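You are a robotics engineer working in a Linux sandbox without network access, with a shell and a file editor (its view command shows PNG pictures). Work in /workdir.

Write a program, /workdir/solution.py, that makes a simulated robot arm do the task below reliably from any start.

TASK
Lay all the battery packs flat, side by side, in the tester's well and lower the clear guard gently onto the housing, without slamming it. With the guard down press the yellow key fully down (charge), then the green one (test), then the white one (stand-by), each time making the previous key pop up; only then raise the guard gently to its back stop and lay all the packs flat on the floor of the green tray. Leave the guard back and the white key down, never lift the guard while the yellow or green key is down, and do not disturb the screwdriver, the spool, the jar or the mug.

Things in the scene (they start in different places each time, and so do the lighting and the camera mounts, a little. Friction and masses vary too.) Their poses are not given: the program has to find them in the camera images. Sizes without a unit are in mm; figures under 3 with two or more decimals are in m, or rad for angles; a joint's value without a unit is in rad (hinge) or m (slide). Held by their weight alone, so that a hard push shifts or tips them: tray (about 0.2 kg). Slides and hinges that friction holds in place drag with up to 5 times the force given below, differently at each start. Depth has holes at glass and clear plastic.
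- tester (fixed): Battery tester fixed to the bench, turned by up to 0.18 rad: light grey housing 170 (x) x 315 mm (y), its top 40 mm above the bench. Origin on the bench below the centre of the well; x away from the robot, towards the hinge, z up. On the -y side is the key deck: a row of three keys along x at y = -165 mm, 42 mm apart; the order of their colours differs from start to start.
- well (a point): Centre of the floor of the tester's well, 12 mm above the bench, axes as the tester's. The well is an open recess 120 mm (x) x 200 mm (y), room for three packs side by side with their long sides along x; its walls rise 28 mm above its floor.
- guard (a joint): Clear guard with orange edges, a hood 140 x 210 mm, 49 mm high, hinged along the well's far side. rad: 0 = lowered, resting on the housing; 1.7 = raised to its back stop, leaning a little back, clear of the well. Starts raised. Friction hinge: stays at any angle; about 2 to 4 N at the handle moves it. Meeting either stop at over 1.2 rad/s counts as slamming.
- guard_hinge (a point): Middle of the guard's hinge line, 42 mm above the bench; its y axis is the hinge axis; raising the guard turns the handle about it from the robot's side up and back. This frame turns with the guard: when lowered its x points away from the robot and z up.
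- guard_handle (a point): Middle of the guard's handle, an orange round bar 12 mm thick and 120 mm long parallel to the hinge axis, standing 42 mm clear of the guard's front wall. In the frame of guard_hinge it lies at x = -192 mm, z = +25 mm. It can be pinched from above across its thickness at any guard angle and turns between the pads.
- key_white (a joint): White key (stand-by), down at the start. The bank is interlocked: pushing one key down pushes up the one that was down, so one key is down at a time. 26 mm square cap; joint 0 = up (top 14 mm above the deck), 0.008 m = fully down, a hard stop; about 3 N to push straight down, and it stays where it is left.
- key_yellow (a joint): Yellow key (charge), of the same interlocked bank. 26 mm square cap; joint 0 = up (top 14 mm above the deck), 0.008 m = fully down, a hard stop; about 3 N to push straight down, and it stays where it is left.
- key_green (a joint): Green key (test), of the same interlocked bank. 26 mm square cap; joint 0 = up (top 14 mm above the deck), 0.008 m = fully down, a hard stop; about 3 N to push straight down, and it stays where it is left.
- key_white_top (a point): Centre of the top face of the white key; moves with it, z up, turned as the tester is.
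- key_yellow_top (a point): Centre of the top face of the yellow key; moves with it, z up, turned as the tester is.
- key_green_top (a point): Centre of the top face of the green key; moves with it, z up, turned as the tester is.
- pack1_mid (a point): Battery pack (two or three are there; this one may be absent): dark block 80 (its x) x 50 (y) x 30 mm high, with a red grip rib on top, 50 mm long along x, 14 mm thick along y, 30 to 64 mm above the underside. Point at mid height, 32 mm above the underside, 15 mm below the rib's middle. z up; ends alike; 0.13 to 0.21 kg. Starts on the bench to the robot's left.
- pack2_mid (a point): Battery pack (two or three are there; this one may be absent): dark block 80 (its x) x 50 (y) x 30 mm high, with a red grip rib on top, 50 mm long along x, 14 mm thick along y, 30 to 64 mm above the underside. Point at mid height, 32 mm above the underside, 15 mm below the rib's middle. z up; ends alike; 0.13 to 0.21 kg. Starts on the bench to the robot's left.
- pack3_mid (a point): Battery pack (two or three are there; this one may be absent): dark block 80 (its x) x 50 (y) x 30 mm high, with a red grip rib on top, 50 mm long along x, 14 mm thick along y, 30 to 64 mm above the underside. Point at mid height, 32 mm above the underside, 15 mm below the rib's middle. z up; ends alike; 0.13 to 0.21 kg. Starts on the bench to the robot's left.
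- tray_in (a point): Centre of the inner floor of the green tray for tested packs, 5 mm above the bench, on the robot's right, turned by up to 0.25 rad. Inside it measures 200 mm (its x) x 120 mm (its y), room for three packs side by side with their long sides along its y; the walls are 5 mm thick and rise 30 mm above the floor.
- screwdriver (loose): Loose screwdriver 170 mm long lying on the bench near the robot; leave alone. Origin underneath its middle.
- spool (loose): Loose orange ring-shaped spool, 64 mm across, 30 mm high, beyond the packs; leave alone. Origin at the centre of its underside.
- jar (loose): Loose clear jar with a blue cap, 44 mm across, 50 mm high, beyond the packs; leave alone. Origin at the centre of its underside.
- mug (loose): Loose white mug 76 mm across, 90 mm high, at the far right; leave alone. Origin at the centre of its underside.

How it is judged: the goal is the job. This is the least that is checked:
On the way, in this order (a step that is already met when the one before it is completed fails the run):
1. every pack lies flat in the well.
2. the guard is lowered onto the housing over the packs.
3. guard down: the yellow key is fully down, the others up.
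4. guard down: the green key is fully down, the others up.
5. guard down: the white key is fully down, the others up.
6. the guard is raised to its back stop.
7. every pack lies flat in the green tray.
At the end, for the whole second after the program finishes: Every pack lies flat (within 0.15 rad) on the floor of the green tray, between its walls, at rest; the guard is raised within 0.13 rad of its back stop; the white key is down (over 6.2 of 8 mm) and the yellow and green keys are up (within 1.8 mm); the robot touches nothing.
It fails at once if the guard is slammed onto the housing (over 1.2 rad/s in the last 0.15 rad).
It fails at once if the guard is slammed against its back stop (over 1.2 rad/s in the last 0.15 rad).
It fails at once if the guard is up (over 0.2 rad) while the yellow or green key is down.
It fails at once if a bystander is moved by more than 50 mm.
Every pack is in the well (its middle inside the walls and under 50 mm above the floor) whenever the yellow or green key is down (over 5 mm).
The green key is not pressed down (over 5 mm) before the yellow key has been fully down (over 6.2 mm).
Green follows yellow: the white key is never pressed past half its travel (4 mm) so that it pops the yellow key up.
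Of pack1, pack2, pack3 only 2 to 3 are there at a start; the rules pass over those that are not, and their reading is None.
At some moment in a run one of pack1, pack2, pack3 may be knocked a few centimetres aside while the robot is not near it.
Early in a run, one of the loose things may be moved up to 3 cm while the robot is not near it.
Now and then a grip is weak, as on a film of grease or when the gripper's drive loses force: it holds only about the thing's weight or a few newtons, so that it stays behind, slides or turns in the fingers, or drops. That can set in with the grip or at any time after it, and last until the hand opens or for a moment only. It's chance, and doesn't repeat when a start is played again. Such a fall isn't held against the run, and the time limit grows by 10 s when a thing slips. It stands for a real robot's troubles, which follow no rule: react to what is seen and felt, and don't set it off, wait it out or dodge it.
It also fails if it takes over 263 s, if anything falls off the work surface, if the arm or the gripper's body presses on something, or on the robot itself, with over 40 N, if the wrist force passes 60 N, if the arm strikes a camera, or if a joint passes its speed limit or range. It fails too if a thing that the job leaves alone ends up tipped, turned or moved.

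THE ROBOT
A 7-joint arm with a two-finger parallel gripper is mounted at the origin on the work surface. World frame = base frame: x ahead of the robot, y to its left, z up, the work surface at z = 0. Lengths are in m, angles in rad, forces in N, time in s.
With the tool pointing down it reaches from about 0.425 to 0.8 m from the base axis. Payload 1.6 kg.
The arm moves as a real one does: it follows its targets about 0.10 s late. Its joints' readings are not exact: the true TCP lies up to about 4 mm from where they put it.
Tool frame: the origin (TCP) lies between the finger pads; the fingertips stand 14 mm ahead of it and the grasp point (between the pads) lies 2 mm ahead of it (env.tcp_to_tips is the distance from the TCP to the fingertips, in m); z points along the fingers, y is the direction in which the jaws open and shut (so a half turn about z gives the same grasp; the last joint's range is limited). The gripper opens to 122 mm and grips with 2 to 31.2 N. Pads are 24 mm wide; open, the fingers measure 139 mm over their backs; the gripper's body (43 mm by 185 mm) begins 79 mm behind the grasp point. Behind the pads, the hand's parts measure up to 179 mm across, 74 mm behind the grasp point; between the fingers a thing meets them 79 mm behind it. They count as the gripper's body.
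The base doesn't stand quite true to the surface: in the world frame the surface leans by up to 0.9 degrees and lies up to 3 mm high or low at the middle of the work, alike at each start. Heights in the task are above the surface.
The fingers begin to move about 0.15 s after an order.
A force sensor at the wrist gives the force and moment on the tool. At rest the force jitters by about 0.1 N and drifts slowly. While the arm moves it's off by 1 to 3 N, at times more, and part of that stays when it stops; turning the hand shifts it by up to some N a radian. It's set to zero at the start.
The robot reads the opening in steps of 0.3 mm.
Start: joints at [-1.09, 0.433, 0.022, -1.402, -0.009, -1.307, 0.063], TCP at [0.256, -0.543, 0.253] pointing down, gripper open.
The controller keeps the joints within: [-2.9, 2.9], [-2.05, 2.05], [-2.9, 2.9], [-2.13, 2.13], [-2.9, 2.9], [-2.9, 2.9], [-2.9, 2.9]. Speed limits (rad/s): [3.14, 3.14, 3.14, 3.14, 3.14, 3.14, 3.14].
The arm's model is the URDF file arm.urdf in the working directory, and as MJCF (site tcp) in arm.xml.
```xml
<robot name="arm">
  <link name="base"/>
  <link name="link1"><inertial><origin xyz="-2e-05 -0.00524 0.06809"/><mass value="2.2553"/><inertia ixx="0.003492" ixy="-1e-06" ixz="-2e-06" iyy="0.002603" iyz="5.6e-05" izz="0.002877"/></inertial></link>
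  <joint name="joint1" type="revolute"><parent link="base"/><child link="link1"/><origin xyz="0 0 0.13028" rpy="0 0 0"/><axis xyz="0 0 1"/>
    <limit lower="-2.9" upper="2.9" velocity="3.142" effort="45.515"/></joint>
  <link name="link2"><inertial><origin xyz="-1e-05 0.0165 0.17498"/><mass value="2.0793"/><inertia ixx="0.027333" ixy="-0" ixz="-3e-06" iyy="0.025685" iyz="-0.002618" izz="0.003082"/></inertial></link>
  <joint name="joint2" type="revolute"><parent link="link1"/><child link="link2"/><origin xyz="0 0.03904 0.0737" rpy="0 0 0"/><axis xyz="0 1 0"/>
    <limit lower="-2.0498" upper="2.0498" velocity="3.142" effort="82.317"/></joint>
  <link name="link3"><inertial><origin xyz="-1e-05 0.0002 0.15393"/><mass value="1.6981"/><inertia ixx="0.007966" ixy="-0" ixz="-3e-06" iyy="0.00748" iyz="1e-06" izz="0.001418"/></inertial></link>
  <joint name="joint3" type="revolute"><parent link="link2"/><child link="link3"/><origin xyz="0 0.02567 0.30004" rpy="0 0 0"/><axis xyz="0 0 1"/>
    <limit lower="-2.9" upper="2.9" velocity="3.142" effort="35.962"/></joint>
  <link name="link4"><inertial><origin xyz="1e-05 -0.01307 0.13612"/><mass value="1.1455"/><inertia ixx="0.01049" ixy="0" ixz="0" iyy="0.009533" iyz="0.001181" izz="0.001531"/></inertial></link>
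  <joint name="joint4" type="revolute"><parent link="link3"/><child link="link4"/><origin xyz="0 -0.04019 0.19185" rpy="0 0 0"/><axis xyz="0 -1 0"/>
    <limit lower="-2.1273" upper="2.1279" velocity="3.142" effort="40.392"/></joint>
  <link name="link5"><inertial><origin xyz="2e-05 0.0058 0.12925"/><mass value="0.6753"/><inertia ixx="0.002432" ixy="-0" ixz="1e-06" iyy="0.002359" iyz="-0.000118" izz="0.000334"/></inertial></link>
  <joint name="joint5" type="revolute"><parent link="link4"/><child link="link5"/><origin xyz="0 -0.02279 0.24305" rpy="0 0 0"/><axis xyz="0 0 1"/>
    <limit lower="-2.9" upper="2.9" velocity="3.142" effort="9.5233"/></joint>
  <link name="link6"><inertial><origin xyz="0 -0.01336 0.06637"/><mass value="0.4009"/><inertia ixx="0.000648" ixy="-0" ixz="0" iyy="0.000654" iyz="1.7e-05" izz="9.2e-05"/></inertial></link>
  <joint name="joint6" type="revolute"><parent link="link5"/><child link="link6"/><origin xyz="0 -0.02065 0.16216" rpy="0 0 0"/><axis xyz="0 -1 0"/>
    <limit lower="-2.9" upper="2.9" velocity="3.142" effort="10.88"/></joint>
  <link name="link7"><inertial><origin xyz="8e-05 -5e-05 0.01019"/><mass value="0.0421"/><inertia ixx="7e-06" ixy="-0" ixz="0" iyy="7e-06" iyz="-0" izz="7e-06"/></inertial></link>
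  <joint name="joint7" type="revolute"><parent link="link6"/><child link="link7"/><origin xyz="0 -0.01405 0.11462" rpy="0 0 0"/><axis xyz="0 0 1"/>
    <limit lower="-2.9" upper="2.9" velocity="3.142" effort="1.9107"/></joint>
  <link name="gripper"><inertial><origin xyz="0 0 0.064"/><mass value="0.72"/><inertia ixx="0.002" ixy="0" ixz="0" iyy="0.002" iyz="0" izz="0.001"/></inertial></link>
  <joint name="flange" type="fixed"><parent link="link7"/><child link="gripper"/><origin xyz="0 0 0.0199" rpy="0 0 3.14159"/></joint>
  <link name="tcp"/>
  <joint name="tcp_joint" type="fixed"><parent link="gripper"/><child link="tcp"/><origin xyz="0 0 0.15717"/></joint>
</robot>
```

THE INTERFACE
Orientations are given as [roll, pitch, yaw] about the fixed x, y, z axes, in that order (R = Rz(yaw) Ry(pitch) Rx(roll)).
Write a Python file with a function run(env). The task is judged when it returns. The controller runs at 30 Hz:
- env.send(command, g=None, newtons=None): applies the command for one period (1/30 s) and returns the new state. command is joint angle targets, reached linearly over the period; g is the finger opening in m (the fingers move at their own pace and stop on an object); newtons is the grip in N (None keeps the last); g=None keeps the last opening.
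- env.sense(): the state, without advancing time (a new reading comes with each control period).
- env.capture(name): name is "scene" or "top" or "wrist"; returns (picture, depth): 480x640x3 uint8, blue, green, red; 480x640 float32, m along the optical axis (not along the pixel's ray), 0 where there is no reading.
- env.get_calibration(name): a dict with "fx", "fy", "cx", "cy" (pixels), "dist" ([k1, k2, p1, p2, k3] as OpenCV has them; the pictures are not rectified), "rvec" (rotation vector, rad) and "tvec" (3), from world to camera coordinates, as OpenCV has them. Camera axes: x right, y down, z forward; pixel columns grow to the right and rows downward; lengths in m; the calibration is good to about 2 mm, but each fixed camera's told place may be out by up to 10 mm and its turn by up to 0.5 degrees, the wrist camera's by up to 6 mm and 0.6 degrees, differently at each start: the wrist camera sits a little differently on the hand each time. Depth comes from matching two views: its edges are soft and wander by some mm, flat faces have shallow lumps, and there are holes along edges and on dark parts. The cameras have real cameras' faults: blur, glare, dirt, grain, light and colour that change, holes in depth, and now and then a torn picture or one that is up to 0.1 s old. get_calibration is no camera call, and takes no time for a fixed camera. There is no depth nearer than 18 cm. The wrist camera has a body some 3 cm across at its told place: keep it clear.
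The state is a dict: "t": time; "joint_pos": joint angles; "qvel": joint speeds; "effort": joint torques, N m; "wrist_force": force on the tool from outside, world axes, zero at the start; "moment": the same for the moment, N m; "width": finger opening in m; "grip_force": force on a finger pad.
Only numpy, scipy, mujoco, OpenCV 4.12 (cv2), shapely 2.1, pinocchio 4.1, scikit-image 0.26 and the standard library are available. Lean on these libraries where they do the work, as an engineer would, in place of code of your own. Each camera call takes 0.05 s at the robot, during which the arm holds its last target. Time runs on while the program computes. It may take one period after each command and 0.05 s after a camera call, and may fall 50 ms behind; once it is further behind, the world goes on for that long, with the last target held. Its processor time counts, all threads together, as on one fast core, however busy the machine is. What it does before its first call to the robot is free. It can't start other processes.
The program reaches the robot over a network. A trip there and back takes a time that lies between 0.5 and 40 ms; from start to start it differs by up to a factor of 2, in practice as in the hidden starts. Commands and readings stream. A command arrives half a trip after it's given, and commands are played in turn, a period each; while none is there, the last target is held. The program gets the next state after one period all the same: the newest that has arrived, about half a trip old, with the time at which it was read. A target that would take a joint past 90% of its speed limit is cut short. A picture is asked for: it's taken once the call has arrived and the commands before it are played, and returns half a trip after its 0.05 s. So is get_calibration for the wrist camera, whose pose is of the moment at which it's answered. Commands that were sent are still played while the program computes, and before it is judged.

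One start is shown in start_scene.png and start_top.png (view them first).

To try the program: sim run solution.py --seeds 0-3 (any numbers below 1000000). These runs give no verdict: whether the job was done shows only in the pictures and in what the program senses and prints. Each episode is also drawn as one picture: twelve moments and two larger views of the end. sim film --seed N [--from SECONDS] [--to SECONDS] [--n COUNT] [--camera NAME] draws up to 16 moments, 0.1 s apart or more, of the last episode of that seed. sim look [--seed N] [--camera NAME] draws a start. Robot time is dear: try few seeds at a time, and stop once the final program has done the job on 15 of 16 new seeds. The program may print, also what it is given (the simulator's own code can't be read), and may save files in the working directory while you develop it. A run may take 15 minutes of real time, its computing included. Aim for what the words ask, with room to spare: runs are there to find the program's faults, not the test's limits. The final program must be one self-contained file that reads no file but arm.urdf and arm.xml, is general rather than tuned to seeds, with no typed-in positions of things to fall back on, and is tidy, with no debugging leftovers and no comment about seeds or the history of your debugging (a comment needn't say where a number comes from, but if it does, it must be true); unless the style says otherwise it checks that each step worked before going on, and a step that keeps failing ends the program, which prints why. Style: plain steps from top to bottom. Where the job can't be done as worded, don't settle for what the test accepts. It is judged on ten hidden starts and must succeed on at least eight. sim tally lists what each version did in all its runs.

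View /workdir/start_scene.png

View /workdir/start_top.png

```bash
cd /workdir; ls -la; cat arm.xml; sim --help; nproc; python -V
```

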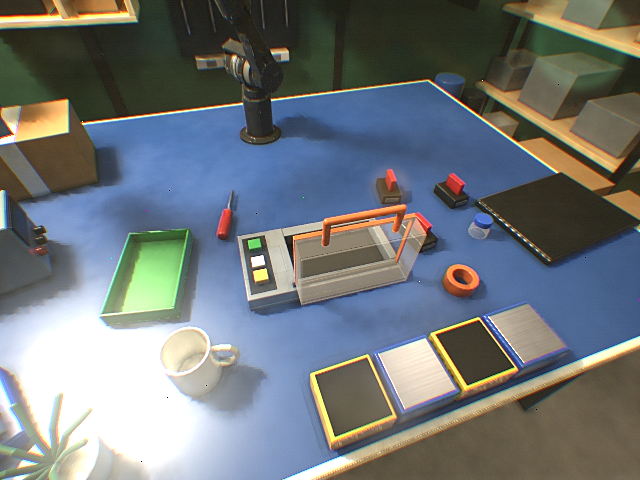

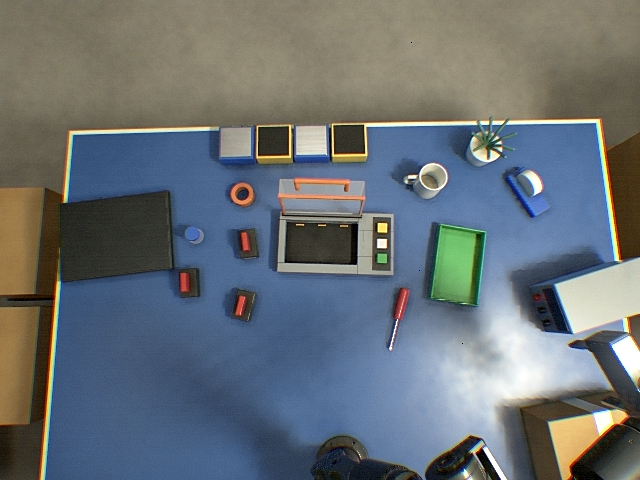

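```text
total 900
drwxr-xr-x  3 agent agent   4096 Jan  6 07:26 .
drwxr-xr-x 23 root  root    4096 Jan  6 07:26 ..
-rw-r--r--  1 agent agent   3451 Jan  1  1970 arm.urdf
-rw-r--r--  1 agent agent   2393 Jan  1  1970 arm.xml
drwxr-xr-x  2 agent agent   4096 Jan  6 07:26 pics
-rw-r--r--  1 agent agent 438022 Jan  1  1970 start_scene.png
-rw-r--r--  1 agent agent 461292 Jan  1  1970 start_top.png
<mujoco model="arm">
  <compiler angle="radian" eulerseq="XYZ"/>
  <worldbody>
    <body name="link1" pos="0 0 0.13028" euler="0 0 0">
      <joint name="joint1" axis="0 0 1" range="-2.9 2.9" armature="0.234"/>
      <inertial pos="-2e-05 -0.00524 0.06809" mass="2.2553" fullinertia="0.003492 0.002603 0.002877 -1e-06 -2e-06 5.6e-05"/>
      <body name="link2" pos="0 0.03904 0.0737" euler="0 0 0">
        <joint name="joint2" axis="0 1 0" range="-2.0498 2.0498" armature="0.406"/>
        <inertial pos="-1e-05 0.0165 0.17498" mass="2.0793" fullinertia="0.027333 0.025685 0.003082 -0 -3e-06 -0.002618"/>
        <body name="link3" pos="0 0.02567 0.30004" euler="0 0 0">
          <joint name="joint3" axis="0 0 1" range="-2.9 2.9" armature="0.0949"/>
          <inertial pos="-1e-05 0.0002 0.15393" mass="1.6981" fullinertia="0.007966 0.00748 0.001418 -0 -3e-06 1e-06"/>
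          <body name="link4" pos="0 -0.04019 0.19185" euler="0 0 0">
            <joint name="joint4" axis="0 -1 0" range="-2.1273 2.1279" armature="0.101"/>
            <inertial pos="1e-05 -0.01307 0.13612" mass="1.1455" fullinertia="0.01049 0.009533 0.001531 0 0 0.001181"/>
            <body name="link5" pos="0 -0.02279 0.24305" euler="0 0 0">
              <joint name="joint5" axis="0 0 1" range="-2.9 2.9" armature="0.0191"/>
              <inertial pos="2e-05 0.0058 0.12925" mass="0.6753" fullinertia="0.002432 0.002359 0.000334 -0 1e-06 -0.000118"/>
              <body name="link6" pos="0 -0.02065 0.16216" euler="0 0 0">
                <joint name="joint6" axis="0 -1 0" range="-2.9 2.9" armature="0.0193"/>
                <inertial pos="0 -0.01336 0.06637" mass="0.4009" fullinertia="0.000648 0.000654 9.2e-05 -0 0 1.7e-05"/>
                <body name="link7" pos="0 -0.01405 0.11462" euler="0 0 0">
                  <joint name="joint7" axis="0 0 1" range="-2.9 2.9" armature="0.00217"/>
                  <inertial pos="8e-05 -5e-05 0.01019" mass="0.0421" fullinertia="7e-06 7e-06 7e-06 -0 0 -0"/>
                  <body name="gripper" pos="0 0 0.0199" euler="0 0 3.14159">
                    <inertial pos="0 0 0.064" mass="0.72" diaginertia="0.002 0.002 0.001"/>
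                    <site name="tcp" pos="0 0 0.15717"/>
                  </body>
                </body>
              </body>
            </body>
          </body>
        </body>
      </body>
    </body>
  </worldbody>
</mujoco>usage: sim [-h] {run,look,film,tally} ...

positional arguments:
  {run,look,film,tally}

options:
  -h, --help            show this help message and exit
4
Python 3.13.15
```

```bash
cd /workdir; sim run --help; sim look --help; sim film --help; sim tally; ls pics; cat arm.urdf | tail -8
```

```bash
cd /workdir; for s in 1 2 3 4 5 6; do sim look --seed $s --camera top; done; sim look --seed 1 --camera wrist; ls pics
```

```text
usage: sim run [-h] [--seeds SEEDS] [--film] program

positional arguments:
  program

options:
  -h, --help     show this help message and exit
  --seeds SEEDS
  --film
usage: sim look [-h] [--seed SEED] [--camera CAMERA]

options:
  -h, --help       show this help message and exit
  --seed SEED
  --camera CAMERA
usage: sim film [-h] [--seed SEED] [--from START] [--to STOP] [--n N]
                [--camera CAMERA]

options:
  -h, --help       show this help message and exit
  --seed SEED
  --from START
  --to STOP
  --n N
  --camera CAMERA
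no runs yet
  <link name="link7"><inertial><origin xyz="8e-05 -5e-05 0.01019"/><mass value="0.0421"/><inertia ixx="7e-06" ixy="-0" ixz="0" iyy="7e-06" iyz="-0" izz="7e-06"/></inertial></link>
  <joint name="joint7" type="revolute"><parent link="link6"/><child link="link7"/><origin xyz="0 -0.01405 0.11462" rpy="0 0 0"/><axis xyz="0 0 1"/>
    <limit lower="-2.9" upper="2.9" velocity="3.142" effort="1.9107"/></joint>
  <link name="gripper"><inertial><origin xyz="0 0 0.064"/><mass value="0.72"/><inertia ixx="0.002" ixy="0" ixz="0" iyy="0.002" iyz="0" izz="0.001"/></inertial></link>
  <joint name="flange" type="fixed"><parent link="link7"/><child link="gripper"/><origin xyz="0 0 0.0199" rpy="0 0 3.14159"/></joint>
  <link name="tcp"/>
  <joint name="tcp_joint" type="fixed"><parent link="gripper"/><child link="tcp"/><origin xyz="0 0 0.15717"/></joint>
</robot>
```

```text
picture: /workdir/pics/look_1.png
picture: /workdir/pics/look_2.png
picture: /workdir/pics/look_3.png
picture: /workdir/pics/look_4.png
picture: /workdir/pics/look_5.png
picture: /workdir/pics/look_6.png
picture: /workdir/pics/look_7.png
look_1.png
look_2.png
look_3.png
look_4.png
look_5.png
look_6.png
look_7.png
```

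```bash
cd /workdir; python -c "
import cv2,numpy as np
im=[cv2.imread(f'pics/look_{i}.png') for i in range(1,8)]
print([i.shape for i in im])
im=[cv2.resize(i,(640,480)) for i in im]
cv2.imwrite('m.png',np.vstack([np.hstack(im[0:3]),np.hstack(im[3:6])]))
"
```

View /workdir/m.png

View /workdir/pics/look_7.png

```text
[(480, 640, 3), (480, 640, 3), (480, 640, 3), (480, 640, 3), (480, 640, 3), (480, 640, 3), (480, 640, 3)]
```

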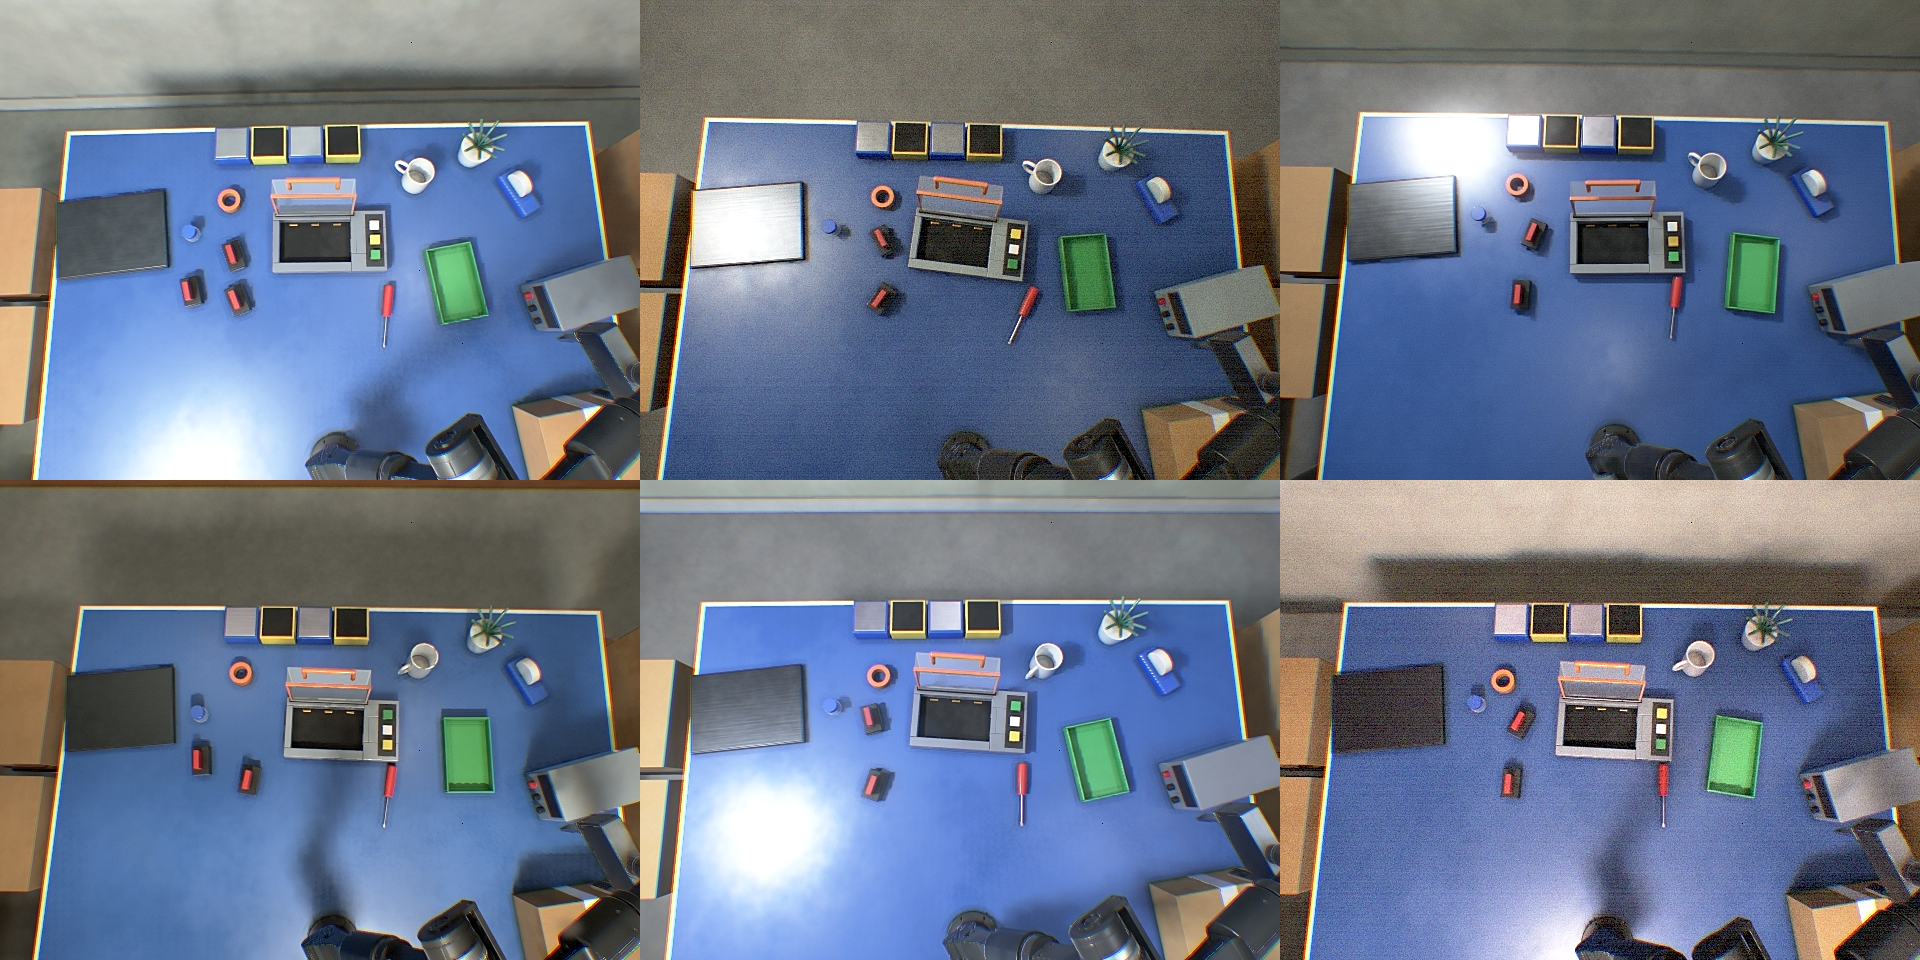

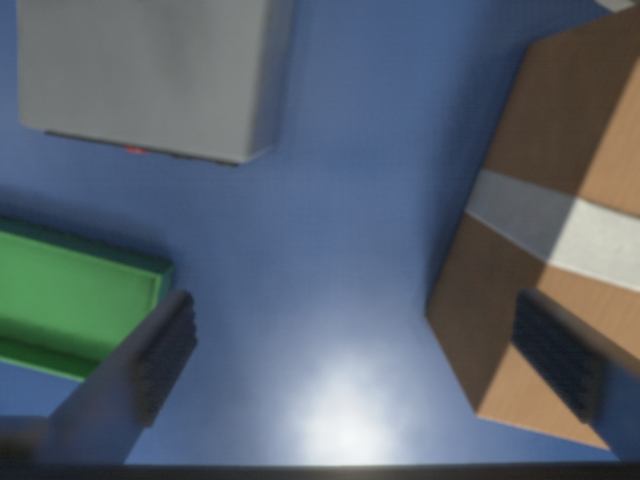

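```bash
cd /workdir; mkdir -p data; cat > probe0.py <<'E'
import numpy as np, pickle, cv2, mujoco
def run(env):
    s=env.sense(); print(s); print([a for a in dir(env) if not a.startswith('_')], env.tcp_to_tips)
    out={}
    for n in ['top','scene','wrist']:
        c=env.get_calibration(n); print(n,c)
        out[n]=(env.capture(n),c)
        R=cv2.Rodrigues(np.array(c['rvec'],float))[0]; print('pos',-R.T@np.array(c['tvec']), R.T)
    m=mujoco.MjModel.from_xml_path('arm.xml'); d=mujoco.MjData(m); d.qpos[:]=s['joint_pos']; mujoco.mj_kinematics(m,d)
    Rt=d.site_xmat[0].reshape(3,3); p=d.site_xpos[0]
    print(p,Rt); print('cam in tool',Rt.T@(-R.T@np.array(c['tvec'])-p), Rt.T@R.T)
    pickle.dump(out,open('data/p0.pkl','wb'))
E
sim run probe0.py --seeds 0
```

```text
seed 0: ran (1.46 s)
  peaks (forces smoothed over 0.04 s; joint_speed as a share of its limit): {'wrist_N': 0.12, 'joint_speed': 0.0}
  printed:
    {'t': 0.0, 'joint_pos': array([-1.09350542,  0.43317939,  0.02578942, -1.40945827, -0.00386101,
           -1.30430981,  0.0644577 ]), 'qvel': array([-1.20017442e-03, -2.59202586e-03, -1.23817099e-03, -1.71737988e-06,
           -3.67078102e-05, -8.23825778e-04,  1.73526913e-03]), 'effort': array([ 3.32828251e-02, -2.59929298e+01, -1.07215592e+00,  7.77820207e+00,
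           -3.82089165e-01, -2.72204172e-01,  9.06475860e-03]), 'wrist_force': array([0., 0., 0.]), 'moment': array([-0.00229176, -0.0014824 , -0.00344717]), 'grip_force': 0.0, 'width': 0.121801}
    ['PlanningError', 'capture', 'get_calibration', 'send', 'sense', 'tcp_to_tips'] 0.014
    top {'fx': 432.1133333333333, 'fy': 431.56666666666666, 'cx': 324.15333333333336, 'cy': 239.78666666666666, 'dist': array([-0.0562 ,  0.06441,  0.0006 ,  0.00081, -0.02084]), 'rvec': array([ 2.12362843, -2.14294933,  0.20653377]), 'tvec': array([0.01799926, 0.58393822, 1.10569708])}
    pos [0.37707888 0.02902512 1.19199115] [[-0.01017984 -0.98384728  0.17872018]
     [-0.99987046  0.00778679 -0.01408631]
     [ 0.01246713 -0.17884042 -0.9837991 ]]
    scene {'fx': 328.79999999999995, 'fy': 328.79999999999995, 'cx': 319.5, 'cy': 239.5, 'dist': array([-0.0076,  0.0103,  0.    ,  0.    ,  0.    ]), 'rvec': array([ 2.07399543,  1.40248775, -0.5242524 ]), 'tvec': array([-0.23462941, -0.348488  ,  1.08571297])}
    pos [ 0.99098125 -0.14205841  0.59417427] [[ 0.37148299  0.70256667 -0.60696002]
     [ 0.9284358  -0.28301582  0.24064291]
     [-0.00271159 -0.65291816 -0.75742361]]
    wrist {'fx': 428.24, 'fy': 428.8, 'cx': 319.5, 'cy': 239.5, 'dist': array([-0.09101,  0.055  ,  0.     ,  0.     ,  0.     ]), 'rvec': array([-0.66632058,  2.99373927,  0.39265089]), 'tvec': array([0.02142775, 0.54517954, 0.54281839])}
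    pos [ 0.29907188 -0.59553569  0.38499992] [[-0.90595157 -0.4107446  -0.10266754]
     [-0.42332789  0.8749475   0.23507527]
     [-0.00672719  0.25642884 -0.9665397 ]]
    [ 0.25615707 -0.54012486  0.24908471] [[ 0.42350469 -0.90588628  0.00371917]
     [-0.9058762  -0.42346716  0.00799263]
     [-0.00566547 -0.00675403 -0.99996114]]
    cam in tool [ 0.06759995 -0.01632925 -0.1361932 ] [[-1.53968224e-04 -9.67999164e-01 -2.50953371e-01]
     [ 9.99999988e-01 -1.55556788e-04 -1.35060184e-05]
     [-2.59636859e-05 -2.50953370e-01  9.67999176e-01]]
1 run
```

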